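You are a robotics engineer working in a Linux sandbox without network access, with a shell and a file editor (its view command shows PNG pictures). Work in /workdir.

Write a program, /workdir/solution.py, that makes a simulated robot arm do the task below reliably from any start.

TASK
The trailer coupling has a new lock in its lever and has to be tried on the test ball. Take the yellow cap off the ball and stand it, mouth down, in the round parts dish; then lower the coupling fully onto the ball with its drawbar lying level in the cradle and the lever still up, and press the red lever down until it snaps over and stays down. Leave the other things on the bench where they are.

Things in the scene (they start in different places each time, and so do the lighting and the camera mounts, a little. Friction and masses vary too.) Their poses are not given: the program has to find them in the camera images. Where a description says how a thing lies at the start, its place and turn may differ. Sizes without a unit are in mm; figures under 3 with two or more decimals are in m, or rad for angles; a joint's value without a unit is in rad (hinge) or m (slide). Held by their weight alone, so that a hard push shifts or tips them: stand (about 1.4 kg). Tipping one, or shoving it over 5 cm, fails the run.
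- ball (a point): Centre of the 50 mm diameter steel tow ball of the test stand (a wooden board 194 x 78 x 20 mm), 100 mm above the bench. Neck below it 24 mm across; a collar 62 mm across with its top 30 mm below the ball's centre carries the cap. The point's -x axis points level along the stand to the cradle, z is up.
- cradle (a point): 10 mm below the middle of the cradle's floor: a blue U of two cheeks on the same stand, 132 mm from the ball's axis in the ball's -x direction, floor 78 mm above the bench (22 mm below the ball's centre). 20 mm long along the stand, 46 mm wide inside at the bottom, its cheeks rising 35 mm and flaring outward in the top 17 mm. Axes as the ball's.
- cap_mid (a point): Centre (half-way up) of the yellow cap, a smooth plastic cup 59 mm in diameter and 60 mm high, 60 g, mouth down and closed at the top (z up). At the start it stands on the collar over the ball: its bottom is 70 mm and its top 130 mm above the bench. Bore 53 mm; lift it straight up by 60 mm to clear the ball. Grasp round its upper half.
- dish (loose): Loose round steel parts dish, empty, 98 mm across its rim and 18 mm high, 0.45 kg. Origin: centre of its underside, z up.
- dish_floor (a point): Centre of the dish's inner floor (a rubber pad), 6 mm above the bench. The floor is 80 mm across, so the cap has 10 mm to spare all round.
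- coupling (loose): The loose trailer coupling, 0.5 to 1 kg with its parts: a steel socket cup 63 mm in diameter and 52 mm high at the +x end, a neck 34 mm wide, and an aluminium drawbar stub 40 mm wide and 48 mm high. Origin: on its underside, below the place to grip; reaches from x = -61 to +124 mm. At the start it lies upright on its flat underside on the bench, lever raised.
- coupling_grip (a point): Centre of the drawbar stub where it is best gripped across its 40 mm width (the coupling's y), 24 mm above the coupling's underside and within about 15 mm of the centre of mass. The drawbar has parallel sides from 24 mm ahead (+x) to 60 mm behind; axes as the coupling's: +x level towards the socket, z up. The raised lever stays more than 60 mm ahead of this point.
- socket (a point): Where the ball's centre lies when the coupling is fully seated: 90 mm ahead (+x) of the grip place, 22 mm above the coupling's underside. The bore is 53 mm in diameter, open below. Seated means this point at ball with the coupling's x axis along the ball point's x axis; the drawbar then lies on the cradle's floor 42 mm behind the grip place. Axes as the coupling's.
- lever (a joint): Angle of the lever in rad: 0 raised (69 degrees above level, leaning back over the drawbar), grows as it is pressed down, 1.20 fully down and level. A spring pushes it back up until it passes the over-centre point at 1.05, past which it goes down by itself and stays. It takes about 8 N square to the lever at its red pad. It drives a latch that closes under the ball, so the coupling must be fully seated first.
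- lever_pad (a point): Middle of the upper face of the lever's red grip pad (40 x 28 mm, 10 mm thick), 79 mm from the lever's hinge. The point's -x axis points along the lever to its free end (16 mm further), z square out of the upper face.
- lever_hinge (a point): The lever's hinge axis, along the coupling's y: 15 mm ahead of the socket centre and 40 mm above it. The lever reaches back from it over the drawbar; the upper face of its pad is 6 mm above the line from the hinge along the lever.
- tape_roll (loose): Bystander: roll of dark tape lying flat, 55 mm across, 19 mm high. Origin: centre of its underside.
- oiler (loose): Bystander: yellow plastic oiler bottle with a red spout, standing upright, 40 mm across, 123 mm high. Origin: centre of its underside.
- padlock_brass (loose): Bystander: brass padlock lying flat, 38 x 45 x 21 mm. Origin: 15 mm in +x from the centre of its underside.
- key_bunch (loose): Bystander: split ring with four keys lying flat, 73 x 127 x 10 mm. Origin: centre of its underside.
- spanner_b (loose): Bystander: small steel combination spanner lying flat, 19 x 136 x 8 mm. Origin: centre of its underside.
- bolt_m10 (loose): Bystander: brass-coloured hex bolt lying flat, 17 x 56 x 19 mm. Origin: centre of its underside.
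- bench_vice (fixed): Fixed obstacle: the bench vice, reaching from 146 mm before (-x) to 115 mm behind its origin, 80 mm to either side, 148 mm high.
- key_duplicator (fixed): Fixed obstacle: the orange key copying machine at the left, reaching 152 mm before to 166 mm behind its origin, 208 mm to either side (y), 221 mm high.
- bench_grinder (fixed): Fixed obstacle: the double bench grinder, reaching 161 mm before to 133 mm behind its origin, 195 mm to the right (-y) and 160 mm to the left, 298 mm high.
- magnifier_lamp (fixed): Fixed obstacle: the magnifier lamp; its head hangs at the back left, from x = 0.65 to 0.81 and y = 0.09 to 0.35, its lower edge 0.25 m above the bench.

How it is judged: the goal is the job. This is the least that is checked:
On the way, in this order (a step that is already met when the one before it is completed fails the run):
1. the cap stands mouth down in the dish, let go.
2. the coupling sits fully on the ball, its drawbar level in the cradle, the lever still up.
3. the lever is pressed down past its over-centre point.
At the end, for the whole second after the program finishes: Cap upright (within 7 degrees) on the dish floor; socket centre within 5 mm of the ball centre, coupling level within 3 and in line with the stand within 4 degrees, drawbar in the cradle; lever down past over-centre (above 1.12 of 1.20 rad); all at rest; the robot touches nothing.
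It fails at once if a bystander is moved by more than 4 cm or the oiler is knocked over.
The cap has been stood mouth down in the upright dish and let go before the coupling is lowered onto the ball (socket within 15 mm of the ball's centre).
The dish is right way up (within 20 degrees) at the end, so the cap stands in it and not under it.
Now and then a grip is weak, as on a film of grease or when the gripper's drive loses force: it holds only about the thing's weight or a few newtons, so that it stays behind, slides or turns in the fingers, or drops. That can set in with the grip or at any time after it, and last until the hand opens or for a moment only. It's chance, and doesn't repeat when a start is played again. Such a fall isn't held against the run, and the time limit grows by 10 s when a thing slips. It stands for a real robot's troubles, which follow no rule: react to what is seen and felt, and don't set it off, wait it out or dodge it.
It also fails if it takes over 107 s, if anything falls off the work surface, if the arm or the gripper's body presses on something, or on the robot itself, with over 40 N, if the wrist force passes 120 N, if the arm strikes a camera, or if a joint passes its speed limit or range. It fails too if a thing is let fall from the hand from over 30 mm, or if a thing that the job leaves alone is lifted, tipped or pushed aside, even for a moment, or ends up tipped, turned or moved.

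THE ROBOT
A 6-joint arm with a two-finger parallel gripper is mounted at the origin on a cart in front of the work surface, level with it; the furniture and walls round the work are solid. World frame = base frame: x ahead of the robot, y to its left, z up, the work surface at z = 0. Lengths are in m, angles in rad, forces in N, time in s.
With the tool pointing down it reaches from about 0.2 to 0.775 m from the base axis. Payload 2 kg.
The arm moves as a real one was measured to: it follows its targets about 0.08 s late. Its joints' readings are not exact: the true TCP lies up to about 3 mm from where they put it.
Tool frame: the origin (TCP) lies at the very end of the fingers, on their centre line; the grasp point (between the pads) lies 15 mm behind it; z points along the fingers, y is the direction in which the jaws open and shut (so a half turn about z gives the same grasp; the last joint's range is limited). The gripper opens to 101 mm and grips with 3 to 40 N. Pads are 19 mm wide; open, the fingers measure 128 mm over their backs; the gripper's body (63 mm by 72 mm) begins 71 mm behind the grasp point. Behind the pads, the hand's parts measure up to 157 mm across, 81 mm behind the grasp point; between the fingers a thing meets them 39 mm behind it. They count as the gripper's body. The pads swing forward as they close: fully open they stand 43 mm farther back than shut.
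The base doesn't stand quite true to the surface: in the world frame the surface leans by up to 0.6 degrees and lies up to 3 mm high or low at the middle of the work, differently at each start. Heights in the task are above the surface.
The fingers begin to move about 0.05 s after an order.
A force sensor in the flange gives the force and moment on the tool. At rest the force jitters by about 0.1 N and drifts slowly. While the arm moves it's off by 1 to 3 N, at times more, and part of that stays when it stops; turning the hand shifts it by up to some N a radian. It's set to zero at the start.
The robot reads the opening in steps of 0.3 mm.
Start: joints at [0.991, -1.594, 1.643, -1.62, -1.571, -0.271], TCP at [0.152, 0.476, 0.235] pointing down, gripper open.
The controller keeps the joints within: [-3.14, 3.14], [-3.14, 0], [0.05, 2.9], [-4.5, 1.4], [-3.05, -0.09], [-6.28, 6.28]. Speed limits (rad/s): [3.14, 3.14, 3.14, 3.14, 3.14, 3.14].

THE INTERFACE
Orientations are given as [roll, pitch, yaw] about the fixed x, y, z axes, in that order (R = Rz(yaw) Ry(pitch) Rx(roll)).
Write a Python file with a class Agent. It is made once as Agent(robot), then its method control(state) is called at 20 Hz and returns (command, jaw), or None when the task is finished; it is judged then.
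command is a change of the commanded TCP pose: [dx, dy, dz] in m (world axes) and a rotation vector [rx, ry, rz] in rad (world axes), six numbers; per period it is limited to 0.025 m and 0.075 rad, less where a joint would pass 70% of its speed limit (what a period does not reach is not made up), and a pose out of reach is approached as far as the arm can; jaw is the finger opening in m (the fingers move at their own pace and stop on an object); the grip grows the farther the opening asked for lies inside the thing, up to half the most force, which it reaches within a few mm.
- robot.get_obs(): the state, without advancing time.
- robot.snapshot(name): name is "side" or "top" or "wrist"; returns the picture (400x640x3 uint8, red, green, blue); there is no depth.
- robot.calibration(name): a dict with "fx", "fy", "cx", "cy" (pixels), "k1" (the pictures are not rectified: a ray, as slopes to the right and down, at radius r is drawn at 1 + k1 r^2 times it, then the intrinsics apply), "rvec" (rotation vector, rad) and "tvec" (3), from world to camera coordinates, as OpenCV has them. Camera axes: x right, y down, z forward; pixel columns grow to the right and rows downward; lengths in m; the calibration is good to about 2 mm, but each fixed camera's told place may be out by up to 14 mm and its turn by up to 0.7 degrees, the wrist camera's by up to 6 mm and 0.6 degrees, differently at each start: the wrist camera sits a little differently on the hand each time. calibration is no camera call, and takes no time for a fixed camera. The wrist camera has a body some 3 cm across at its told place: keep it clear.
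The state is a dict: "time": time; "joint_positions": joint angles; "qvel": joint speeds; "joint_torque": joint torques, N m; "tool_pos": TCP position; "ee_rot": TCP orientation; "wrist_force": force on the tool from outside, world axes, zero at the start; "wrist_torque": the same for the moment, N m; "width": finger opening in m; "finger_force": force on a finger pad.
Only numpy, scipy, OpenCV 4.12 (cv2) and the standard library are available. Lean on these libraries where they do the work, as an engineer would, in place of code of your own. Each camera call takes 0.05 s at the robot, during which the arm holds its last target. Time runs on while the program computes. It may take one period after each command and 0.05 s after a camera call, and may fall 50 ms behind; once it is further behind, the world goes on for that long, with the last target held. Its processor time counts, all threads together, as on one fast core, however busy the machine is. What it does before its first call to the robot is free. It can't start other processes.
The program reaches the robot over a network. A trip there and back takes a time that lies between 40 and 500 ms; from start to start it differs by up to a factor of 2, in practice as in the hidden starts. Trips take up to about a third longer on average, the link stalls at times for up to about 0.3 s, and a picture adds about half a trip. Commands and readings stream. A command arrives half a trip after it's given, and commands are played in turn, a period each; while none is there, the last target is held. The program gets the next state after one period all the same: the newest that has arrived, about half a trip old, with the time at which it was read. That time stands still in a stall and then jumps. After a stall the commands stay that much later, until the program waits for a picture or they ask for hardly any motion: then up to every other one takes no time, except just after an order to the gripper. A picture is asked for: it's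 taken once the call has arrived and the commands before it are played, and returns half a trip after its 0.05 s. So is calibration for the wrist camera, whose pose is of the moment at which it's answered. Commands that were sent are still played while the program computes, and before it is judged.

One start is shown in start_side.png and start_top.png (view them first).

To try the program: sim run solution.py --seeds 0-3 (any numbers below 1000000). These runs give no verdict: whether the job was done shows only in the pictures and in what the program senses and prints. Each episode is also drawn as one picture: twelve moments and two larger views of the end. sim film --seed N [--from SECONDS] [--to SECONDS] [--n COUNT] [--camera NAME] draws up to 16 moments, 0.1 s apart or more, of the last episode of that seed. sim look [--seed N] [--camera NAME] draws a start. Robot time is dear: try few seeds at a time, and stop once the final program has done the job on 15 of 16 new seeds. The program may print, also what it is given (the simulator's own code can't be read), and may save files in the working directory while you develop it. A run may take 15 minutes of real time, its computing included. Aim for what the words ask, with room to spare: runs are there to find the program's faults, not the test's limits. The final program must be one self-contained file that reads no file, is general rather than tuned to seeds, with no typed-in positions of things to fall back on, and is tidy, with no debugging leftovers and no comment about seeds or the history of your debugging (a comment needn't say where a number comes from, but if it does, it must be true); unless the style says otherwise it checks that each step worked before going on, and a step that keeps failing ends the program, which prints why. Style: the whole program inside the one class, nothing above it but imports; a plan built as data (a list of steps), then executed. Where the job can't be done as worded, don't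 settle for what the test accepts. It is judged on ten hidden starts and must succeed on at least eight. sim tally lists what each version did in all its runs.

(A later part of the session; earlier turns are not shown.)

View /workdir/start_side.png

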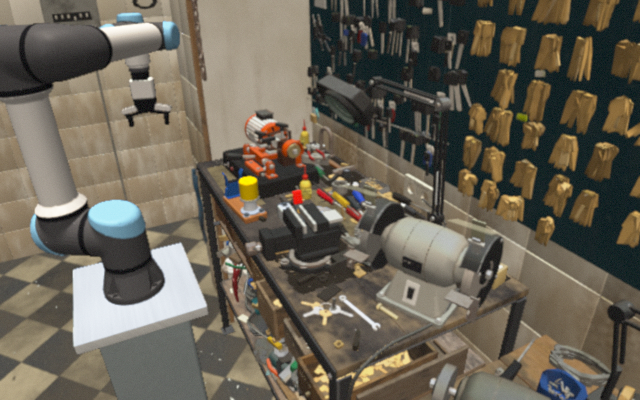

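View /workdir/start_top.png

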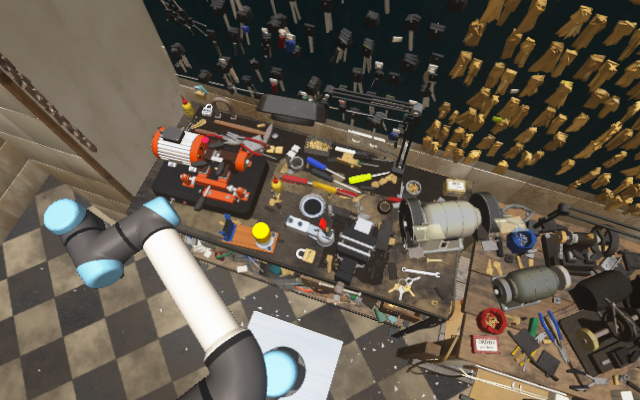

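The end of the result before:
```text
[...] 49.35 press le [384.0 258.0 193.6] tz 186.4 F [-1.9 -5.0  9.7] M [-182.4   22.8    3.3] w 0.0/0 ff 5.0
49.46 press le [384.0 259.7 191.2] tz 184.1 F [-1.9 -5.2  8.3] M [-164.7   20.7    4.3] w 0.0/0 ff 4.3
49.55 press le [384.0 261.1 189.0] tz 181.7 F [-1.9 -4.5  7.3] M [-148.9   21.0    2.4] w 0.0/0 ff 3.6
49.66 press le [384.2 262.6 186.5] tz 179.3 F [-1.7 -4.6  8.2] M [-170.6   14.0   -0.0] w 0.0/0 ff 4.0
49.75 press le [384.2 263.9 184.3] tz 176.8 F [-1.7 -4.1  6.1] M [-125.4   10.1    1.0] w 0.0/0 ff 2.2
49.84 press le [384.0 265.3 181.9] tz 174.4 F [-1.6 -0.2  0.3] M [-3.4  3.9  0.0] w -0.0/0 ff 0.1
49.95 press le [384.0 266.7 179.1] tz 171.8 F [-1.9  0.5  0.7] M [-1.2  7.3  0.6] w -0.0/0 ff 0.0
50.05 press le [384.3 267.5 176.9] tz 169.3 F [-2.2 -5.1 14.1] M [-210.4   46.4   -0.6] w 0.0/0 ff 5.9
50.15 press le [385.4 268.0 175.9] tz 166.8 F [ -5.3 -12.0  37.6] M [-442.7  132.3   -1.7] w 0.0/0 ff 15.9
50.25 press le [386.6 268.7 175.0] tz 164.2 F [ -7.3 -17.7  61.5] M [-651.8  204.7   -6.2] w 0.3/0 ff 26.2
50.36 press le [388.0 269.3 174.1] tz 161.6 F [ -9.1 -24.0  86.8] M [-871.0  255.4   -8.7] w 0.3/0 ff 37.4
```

```bash
cd /workdir; cp data/r0.pk data/bad0.pk; python3 - <<'E'
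s=open('solution.py').read()
i=s.index('    # ------------------------------------------------------------------ the plan');j=s.index('    def seat_pose')
s=s[:i]+'''    # ------------------------------------------------------------------ the plan

    def make_plan(self):
        """The steps: name, action, and the step to go back to if its check fails."""
        return [
            ("survey", self.survey, "survey"),
            ("find cap", self.find_cap, "find cap"),
            ("pick cap", self.pick_cap, "find cap"),
            ("place cap", self.place_cap, "find cap"),
            ("check cap", self.check_cap, "find cap"),
            ("find coupling", self.find_coupling, "find coupling"),
            ("find stand", self.find_stand, "find stand"),
            ("pick coupling", self.pick_coupling, "find coupling"),
            ("seat coupling", self.seat_coupling, "find coupling"),
            ("check seat", self.check_seat, "find coupling"),
            ("press lever", self.press_lever, "check seat"),
            ("check lever", self.check_lever, "check seat"),
        ]

    def execute(self, plan):
        names = [name for name, _, _ in plan]
        failures = dict.fromkeys(names, 0)
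        index = 0
        while index < len(plan):
            name, action, fallback = plan[index]
            try:
                yield from action()
                index += 1
            except self.StepFailed as reason:
                print(f"{self.state['time']:.1f} s: '{name}' failed: {reason}")
                failures[name] += 1
                yield from self.back_off()
                if failures[name] >= self.MAX_FAILURES:
                    print(f"Giving up: '{name}' failed {failures[name]} times.")
                    return
                index = names.index(fallback)
        print(f"Done after {self.state['time']:.1f} s.")

    def require(self, condition, reason):
        if not condition:
            raise self.StepFailed(reason)

    # ------------------------------------------------------------------ the steps

    def survey(self):
        """Find everything roughly from above, then measure it and the wrist camera's mount."""
        if not self.poses:
            overview = [self.snapshot("top")]
            self.poses = {name: self.match(name, overview, self.SEARCH_AREA)[1] for name in ("stand", "coupling", "dish")}
        coupling = self.point("coupling", (0.03, 0, 0))
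        stand = self.point("stand", (-0.05, 0, 0))
        first, second = sorted((coupling, stand), key=lambda point: -point[1])
        views = []
        for point, yaw in ((first, 90), (second, 90), (self.point("dish"), 180), ((coupling + stand) / 2, 180)):
            views.append((yield from self.look_at(point, np.radians(yaw))))
        for name in ("stand", "coupling", "dish"):
            self.poses[name] = self.match(name, views, self.SEARCH_AREA)[1]
        self.poses["cap"] = self.raised(self.poses["stand"], self.COLLAR_TOP)
        quality = self.fit(views, dict.fromkeys(self.poses, self.ON_BENCH), calibrate=True)
        for name, share in quality.items():
            self.require(share > (self.GOOD_DISH_FIT if name == "dish" else self.GOOD_FIT), f"the {name} is not to be seen")

    def find_cap(self):
        yield from self.find("cap", self.point("cap", (0, 0, 0.03)), self.yaw_clear_of_lamp(self.point("cap")))

    def pick_cap(self):
        grip = self.point("cap", (0, 0, 0.036 - self.pad_depth(self.CAP_WIDTH)))
        yield from self.grasp("cap", self.tool_down(grip, self.yaw_clear_of_lamp(grip)), self.CAP_WIDTH)
        self.refuge = self.tool_for(self.cap_in_dish())
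        yield from self.carry(self.raised(self.target, self.CAP_CARRY_HEIGHT - self.point("cap")[2]), speed=0.12)
        yield from self.check_hold(max_turn=0.5)

    def place_cap(self):
        goal = self.cap_in_dish()
        yield from self.carry(self.raised(self.target, max(0.0, self.CAP_CARRY_HEIGHT - self.point("cap")[2])))
        yield from self.carry(self.raised(self.tool_for(goal), self.CAP_CARRY_HEIGHT - goal[2, 3]))
        yield from self.check_hold(max_turn=0.5)
        yield from self.carry(self.raised(self.tool_for(goal), 0.025), speed=0.15)
        yield from self.check_hold(max_turn=0.5)
        yield from self.carry(self.raised(self.tool_for(goal), 0.007))
        touched = yield from self.touch_down(self.raised(self.tool_for(goal), -0.008), force=2.5)
        self.require(touched, "the cap did not reach the dish floor")
        self.poses["cap"] = goal
        yield from self.release()

    def check_cap(self):
        view = yield from self.look_at(self.point("dish"), self.yaw_clear_of_lamp(self.point("dish")))
        quality = self.fit([view], {"cap": self.AT_KNOWN_HEIGHT, "dish": self.AT_KNOWN_HEIGHT})
        offset = np.linalg.norm((self.point("cap") - self.point("dish"))[:2])
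        self.require(quality["cap"] > self.GOOD_FIT and offset < 0.009, "the cap is not standing on the dish floor")

    def find_coupling(self):
        yield from self.find("coupling", self.point("coupling", (0.03, 0, 0.04)), self.grip_yaw("coupling"))

    def find_stand(self):
        yield from self.find("stand", self.point("stand", (-0.05, 0, 0.05)), self.grip_yaw("stand"))

    def pick_coupling(self):
        grip = self.tool_down((0, 0, 0.026 - self.pad_depth(self.BAR_WIDTH)), np.pi)
        yield from self.grasp("coupling", self.poses["coupling"] @ grip, self.BAR_WIDTH)
        self.refuge = self.target
        yield from self.carry(self.raised(self.target, 0.015))
        yield from self.check_hold(max_turn=0.07, max_slide=0.005)

    def seat_coupling(self):
        seat = self.seat_pose()
        clearance = self.BALL_TOP - self.CRADLE_FLOOR + 0.014
        hover = self.raised(self.tool_for(seat), clearance)
        yield from self.carry(self.raised(self.target, max(0.0, hover[2, 3] - self.target[2, 3])), speed=0.15)
        yield from self.carry(hover, speed=0.18)
        yield from self.check_hold(max_turn=0.26)
        yield from self.carry(self.raised(self.tool_for(seat), clearance - 0.008))
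        blocked = yield from self.touch_down(self.raised(self.tool_for(seat), 0.005), force=15.0, speed=0.03)
        if not blocked:
            yield from self.touch_down(self.raised(self.tool_for(seat), -0.004), force=5.0)
        yield from self.check_hold(max_turn=0.35)
        self.require(self.socket_error() < 0.012, "the socket did not go over the ball")
        self.poses["coupling"] = seat
        yield from self.release()

    def check_seat(self):
        yield from self.inspect_coupling(self.LEVER_UP)

    def press_lever(self):
        """Push the pad round its arc with the shut fingers until it is past over-centre."""
        self.jaw = 0.0
        angles = np.linspace(-0.12, 1.13, 75)
        arc = [self.press_pose(angle, radius) for angle, radius in zip(angles, np.linspace(0.087, 0.080, len(angles)))]
        yield from self.travel(arc[0])
        yield from self.settle()
        rest = self.state["wrist_force"]
        for pose in arc:
            self.require(np.linalg.norm(self.state["wrist_force"] - rest) < 30, "the lever is blocked")
            yield self.step_to(pose)
        yield from self.settle()
        yield from self.rise()

    def check_lever(self):
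        yield from self.inspect_coupling(self.LEVER_DOWN)

    # ------------------------------------------------------------------ checks

    def find(self, name, point, yaw):
        """Measure a thing where it is expected, and search for it if it is not there."""
        views = [(yield from self.look_at(point, yaw))]
        expected = self.poses[name]
        if self.fit(views, {name: self.AT_KNOWN_HEIGHT})[name] > self.SURE_FIT:
            return
        point = np.r_[point[:2], 0.0]
        for turn in (0.8, 1.5):
            views.append((yield from self.look_at(point, np.pi / 2 + turn, height=0.26)))
        self.poses[name] = expected
        self.require(self.search(name, views) > self.GOOD_FIT, f"the {name} is not to be seen standing upright")

    def check_hold(self, max_turn, max_slide=0.025):
        """Measure how the held thing lies in the fingers."""
        yield from self.settle()
        view = self.snapshot("wrist")
        self.require_grip()
        name = self.grip.name
        expected = view.base @ self.grip.pose
        pivot = view.base @ self.pose((0, 0, -self.pad_depth(self.grip.width)))
        guesses = [pivot @ self.pose((0, 0, slide), pitch=turn) @ np.linalg.inv(pivot) @ expected
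                   for slide in (0, 0.012) for turn in (0, 0.2, -0.2, 0.4, -0.4)]
        self.require(self.fit_best(name, [view], guesses, self.IN_HAND) > self.GOOD_FIT, f"the {name} has slipped in the fingers")
        self.grip.pose = np.linalg.inv(view.base) @ self.poses[name]
        change = np.linalg.inv(self.grip.first_pose) @ self.grip.pose
        self.require(self.tilt(change) < max_turn and np.linalg.norm(change[:3, 3]) < max_slide, f"the {name} has slipped in the fingers")

    def inspect_coupling(self, lever):
        """Require the coupling to sit on the ball, level and in line, with the lever as given."""
        view = yield from self.look_at(self.point("coupling", (0.02, 0, 0.04)), self.grip_yaw("stand"))
        self.lever = self.seen_lever(view)
        quality = self.fit([view], {"coupling": self.ON_STAND, "stand": self.AT_KNOWN_HEIGHT})
        offset = np.linalg.inv(self.seat_pose()) @ self.poses["coupling"]
        seated = self.socket_error() < 0.004 and self.tilt(offset) < 0.04 and abs(self.heading(offset)) < 0.06
        self.require(quality["coupling"] > self.GOOD_FIT and seated, "the coupling is not seated")
        self.require(self.lever == lever, "the lever is " + ("up" if self.lever == self.LEVER_UP else "down"))

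    def seen_lever(self, view):
        """The end of its travel at which the lever's red pad is seen."""
        red = self.colour_masks(view)["red"]
        pad = np.array(list(itertools.product(np.linspace(-0.09, -0.06, 5), (-0.008, 0, 0.008), [0.001])))

        def redness(angle):
            pixels = self.project(view, self.poses["coupling"] @ self.lever_pose(angle), pad)
            return cv2.remap(red, pixels[None].astype(np.float32), None, cv2.INTER_LINEAR).mean()

        return max((self.LEVER_UP, self.LEVER_DOWN), key=redness)

    def socket_error(self):
        return np.linalg.norm(self.point("coupling", self.SOCKET) - self.point("stand", self.BALL))

    def still_gripping(self):
        return self.state["width"] > self.grip.width - 0.008

    def require_grip(self):
        self.require(self.still_gripping(), f"the {self.grip.name} has slipped out of the fingers")

    # ------------------------------------------------------------------ handling

    def grasp(self, name, pose, width):
        self.jaw = width + 0.016
        yield from self.travel(self.raised(pose, 0.012))
        blocked = yield from self.touch_down(pose, force=10.0, speed=0.04)
        self.require(not blocked, f"the fingers cannot get round the {name}")
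        self.jaw = width - 0.014
        for _ in range(30):
            yield np.zeros(6)
            if self.state["finger_force"] > self.FIRM_GRIP:
                break
        yield from self.wait(0.15)
        self.require(abs(self.state["width"] - width) < 0.004, f"the fingers missed the {name}")
        self.require(self.state["finger_force"] > self.FIRM_GRIP, f"the grip on the {name} is weak")
        held = np.linalg.inv(self.tool_pose()) @ self.poses[name]
        self.grip = SimpleNamespace(name=name, width=width, pose=held, first_pose=held)

    def carry(self, goal, speed=0.22):
        """Move with a thing in the hand, keeping track of it, and stop if it is lost."""
        for command in self.move(goal, speed):
            yield command
            self.require_grip()
            self.poses[self.grip.name] = self.tool_pose() @ self.grip.pose

    def touch_down(self, goal, force, speed=0.008):
        """Creep towards the goal; return whether an upward force stopped the hand first."""
        yield from self.settle()
        rest, start = self.state["wrist_force"][2], self.target
        steps = int(np.linalg.norm(goal[:3, 3] - start[:3, 3]) / speed / self.PERIOD) + 1
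        for share in np.arange(1, steps + 1) / steps:
            if self.state["wrist_force"][2] - rest > force:
                break
            yield self.step_to(self.between(start, goal, share))
        yield from self.settle()
        return self.state["wrist_force"][2] - rest > force

    def release(self):
        self.jaw = min(max(self.jaw, self.state["width"] + 0.016), self.FULL_OPEN)
        self.grip = None
        for _ in range(25):
            yield np.zeros(6)
            if self.state["width"] > self.jaw - 0.004:
                break
        yield from self.rise()

    def back_off(self):
        """After a failed step: set down whatever is still in the hand, let go and rise."""
        if self.grip and self.still_gripping():
            if np.linalg.norm((self.refuge - self.target)[:2, 3]) > 0.01:
                yield from self.rise()
                yield from self.move(self.raised(self.refuge, self.target[2, 3] - self.refuge[2, 3]), speed=0.18)
                yield from self.move(self.raised(self.refuge, 0.06), speed=0.12)
            yield from self.touch_down(self.raised(self.refuge, -0.001), force=18.0, speed=0.025)
            self.poses[self.grip.name] = self.refuge @ self.grip.first_pose
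        yield from self.release()

    def cap_in_dish(self):
        """The held cap's place in the dish, turned so that the hand stays clear of the lamp."""
        floor = self.point("dish", (0, 0, self.DISH_FLOOR))
        turn = self.heading(self.tool_down(floor, self.yaw_clear_of_lamp(floor)) @ self.grip.first_pose)
        return self.pose(floor, turn)

'''+s[j:]
def rep(a,b):
    global s
    assert s.count(a)==1,(s.count(a),a); s=s.replace(a,b)
def repl(a,b,new):
    global s
    i=s.index(a);j=s.index(b,i);s=s[:i]+new+s[j:]
rep('(-self.SOCKET_AHEAD, 0,','(-self.SOCKET[0], 0,')
rep('    SOCKET_AHEAD, HINGE, LEVER_UP, LEVER_DOWN = 0.090, (0.105, 0.0, 0.062), 0.0, 1.20\n','    BALL, SOCKET, HINGE = (0.0, 0.0, 0.100), (0.090, 0.0, 0.022), (0.105, 0.0, 0.062)\n    LEVER_UP, LEVER_DOWN = 0.0, 1.20\n')
rep('    TRAVEL_HEIGHT = 0.215\n','    TRAVEL_HEIGHT, CAP_CARRY_HEIGHT = 0.215, 0.168\n')
rep('    MAX_FAILURES = 4\n','    MAX_FAILURES = 4\n    FIRM_GRIP = 12.0\n\n    # Shares of an outline that must lie on edges in the picture. Clutter can cover much of the dish.\n    SURE_FIT, GOOD_FIT, GOOD_DISH_FIT = 0.75, 0.6, 0.3\n')
rep('    IN_HAND =','    ON_STAND = (0.01, 0.01, 0.004, 0.01, 0.02, 0.1)\n    FALLEN = (0.02, 0.02, 0.02, 0.2, 0.2, 0.2)\n    IN_HAND =')
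rep('        self.held = None\n','        self.grip = None\n        self.refuge = None\n')
rep('np.linalg.inv(self.held)','np.linalg.inv(self.grip.pose)')
rep('angle, radius, gap):','angle, radius):');rep('0.006 + gap','0.006')
repl('    def move(','    def rise','''    def move(self, goal, speed=0.25):
        """A straight move with a smooth start and stop, at up to the given mean speed."""
        start = self.target
        distance = np.linalg.norm(goal[:3, 3] - start[:3, 3])
        angle = Rotation.from_matrix(goal[:3, :3] @ start[:3, :3].T).magnitude()
        duration = max(distance / speed, angle / 0.9, np.sqrt(distance / 0.4), np.sqrt(angle / 2.0))
        steps = int(duration / self.PERIOD) + 1
        for share in (1 - np.cos(np.pi * np.arange(1, steps + 1) / steps)) / 2:
            yield self.step_to(self.between(start, goal, share))

''')
repl('    def settle','    def look_at','''    def settle(self):
        """Wait until the readings show the arm at rest: on its target, or held off it by a load."""
        start = self.state["time"]
        for _ in range(40):
            yield np.zeros(6)
            error = np.linalg.norm(self.state["tool_pos"] - self.target[:3, 3])
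            patience = 0.2 if error < 0.0012 else 0.7
            if self.state["time"] - start > patience and np.abs(self.state["qvel"]).max() < 0.006:
                return

''')
rep('def look_at(self, point, yaw):','def look_at(self, point, yaw, height=TRAVEL_HEIGHT):')
rep('height = max(self.TRAVEL_HEIGHT, point[2] + 0.12)','height = max(height, point[2] + 0.11)')
rep('    def raised(','''    def between(self, start, goal, share):
        turn = Rotation.from_matrix(goal[:3, :3] @ start[:3, :3].T).as_rotvec()
        pose = self.nudge(np.r_[0, 0, 0, share * turn]) @ start
        pose[:3, 3] = start[:3, 3] + share * (goal - start)[:3, 3]
        return pose

    def raised(''')
repl('            "stand": [\n                (grid','            "coupling": [\n                (grid','''            "stand": [
                (grid(range(-112, -35, 15), (-33, 0, 33), 20), "wood", 0.4),
                (grid(range(-105, -35, 15), (-50, 50), 10), "wood", -0.3),
                (grid((-138, -126), (-30, 30), 100), "blue", 0.2),
                (grid((-119,), (-25, 0, 25), 26), "blue", 0.2),
                (grid((-28, -23), (-12, 0, 12), 28), "metal", 0.2),
                (grid((-120, -28), (-12, 0, 12), 27), "wood", -0.3),
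            ],
''')
rep('''area, height, yaws):
        """Best (score, pose) of a thing's template, standing at the height within the area."""
''','''area, height=0.0):
        """Best (score, pose) of a thing's template, standing at the height within the area."""
        yaws = [0.0] if name in ("cap", "dish") else np.radians(np.arange(-180, 180, 4))
''')
repl('    def locate','    def scene_parts','''    def search(self, name, views):
        """Look for a thing that has moved, on the bench or on something; return how well it fits."""
        heights = np.arange(0, 0.101, 0.0125) if name != "stand" else [0.0]
        matches = sorted((self.match(name, views, self.SEARCH_AREA, height) for height in heights), key=lambda found: -found[0])
        guesses = [pose @ self.pose((0, 0, 0), pitch=pitch) for pitch in (0, 0.25, -0.25) for _, pose in matches[:2]]
        return self.fit_best(name, views, guesses, self.FALLEN)

    def fit_best(self, name, views, guesses, spread):
        """Fit from one guess after another, keep the best and return its share."""
        results = []
        for guess in guesses:
            self.poses[name] = guess
            share = self.fit(views, {name: spread})[name]
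            if share <= self.SURE_FIT or results:
                share = self.fit(views, {name: spread})[name]
            results.append((share, self.poses[name]))
            if share > self.SURE_FIT:
                break
        share, self.poses[name] = max(results, key=lambda result: result[0])
        return share

''')
rep('''            self.require(sightings, f"the {names[0]} is out of sight")
''','''            if not sightings:
                return dict.fromkeys(names, 0.0)
''')
rep(', max_nfev=4, diff_step=None)',', max_nfev=4)')
open('solution.py','w').write(s)
E
cat > dev/o2.py <<'E'
import sys;sys.path.insert(0,'dev')
from off import *
d=pickle.load(open('data/bad0.pk','rb'));a=mk(d);V=d['V'];vs=V[1:5];t=time.time()
for n in('stand','coupling','dish'):
    sc,a.poses[n]=a.match(n,vs,a.SEARCH_AREA);print(n,sc,show(a.poses[n]),time.time()-t)
a.poses['cap']=a.raised(a.poses['stand'],.07)
print(a.fit(vs,dict.fromkeys(a.poses,a.ON_BENCH),True),time.time()-t)
for n in a.poses: print(n,show(a.poses[n]))
parts(a,vs);base=dict(a.poses)
for r,top,rt,h in((29,57,26,60),(29.3,56,26,60),(29.3,55,25.5,60),(29.5,55,26,60),(29.2,57,26.5,60),(29.4,57,25,60)):
    a.shapes['cap']=[(a.turned([(r,0),(r,top),(rt,h)]),'yellow')];a.poses=dict(base)
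    a.fit(vs,{'cap':a.ON_BENCH});o=[show(a.poses['cap'])[2]-show(base['stand'])[2]];c=a.poses['cap']
    tool=[l[1] for l in d['L'] if l[1]['time']>11.8][0];held=np.linalg.inv(a.pose(tool['tool_pos'],*tool['ee_rot'][::-1]))@c
    for v in V[5:7]:
        a.poses['cap']=v.base@held;q=a.fit([v],{'cap':a.IN_HAND});o+=[show(np.linalg.inv(v.base@held)@a.poses['cap'])]
    print(r,top,rt,*o)
a.poses=dict(base);a.poses['cap']=d['F'][3][2]['cap'];t=time.time()
print(a.search('coupling',[V[12]]),show(a.poses['coupling']),time.time()-t)
E
OMP_NUM_THREADS=1 python3 dev/o2.py
```

```text
stand 0.6684299 [381. 200.   0.   0.   0. -92.] 0.29607582092285156
coupling 0.88023686 [486. 122.   0.   0.   0. -68.] 0.5337941646575928
dish 0.6721732 [588. 128.   0.   0.   0.   0.] 0.672827959060669
{'stand': np.float64(0.8514056224899599), 'coupling': np.float64(0.9463087248322147), 'dish': np.float64(0.9067524115755627), 'cap': np.float64(0.9468085106382979)} 1.3861777782440186
stand [377.  201.2   2.2   0.    0.1 -94.2]
coupling [483.4 119.5   2.6   0.1   0.1 -69.9]
dish [585.2 130.    1.1   0.    0.1  -0.4]
cap [376.7 200.9  71.9  -0.    0.  -89.8]
('hand', 2, 'dark') 191 [ 0.08  0.03  0.29 -0.16] 0.16
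('hand', 3, 'dark') 179 [-0.37 -0.09  0.21  0.08] 0.23
('cap', 5, 'yellow') 274 [ 0.06  0.03  0.35 -0.18] 0.29
('coupling', 8, 'dark') 85 [-0.29  0.01  0.48 -0.1 ] 0.13
('coupling', 9, 'dark') 85 [-0.17  0.04  0.09 -0.07] 0.15
('coupling', 12, 'metal') 166 [-0.05  0.12 -0.75 -0.19] 0.12
('stand', 18, 'dark') 78 [ 0.18  0.01 -0.51  0.2 ] 0.24
('stand', 20, 'blue') 58 [-0.79  0.07 -1.18 -0.25] 0.14
('stand', 22, 'metal') 61 [ 0.04 -0.21  2.48 -0.32] 0.23
('stand', 23, 'wood') 285 [-0.02 -0.11  0.44 -0.36] 0.2
('dish', 24, 'dark') 250 [-0.35  0.11  0.23 -0.2 ] 0.15
('dish', 25, 'metal') 341 [-0.3   0.1   1.29 -0.29] 0.21
('coupling', 6, 'red') 115 [ 0.63 -0.05 -0.9  -0.02] 0.32
('coupling', 13, 'metal') 114 [-0.04  0.02  0.58  0.03] 0.23
29 57 26 69.7 [-1.6  0.1  4.2  0.   0.8 -0. ] [-1.5  0.1  3.1 -0.   0.9  0. ]
29.3 56 26 70.0 [-0.5  0.3  1.7 -0.   1.3 -0. ] [-0.3  0.3  0.6 -0.   1.4 -0. ]
29.3 55 25.5 71.1 [-0.6  0.2  1.2 -0.   0.8 -0. ] [-0.3  0.3 -0.6 -0.   1.3 -0. ]
29.5 55 26 71.1 [0.1 0.4 0.  0.  0.4 0. ] [ 0.4  0.5 -1.7 -0.   0.8 -0. ]
29.2 57 26.5 69.3 [-0.7  0.3  2.9 -0.   0.8 -0. ] [-0.7  0.3  2.  -0.   1.1 -0. ]
29.4 57 25 69.6 [-0.4  0.3  2.1  0.   0.4  0. ] [-0.3  0.3  1.  -0.   0.6  0. ]
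0.7802690582959642 [385.5 300.2  86.5  -0.2 -10.6 -94.2] 1.0779757499694824
```

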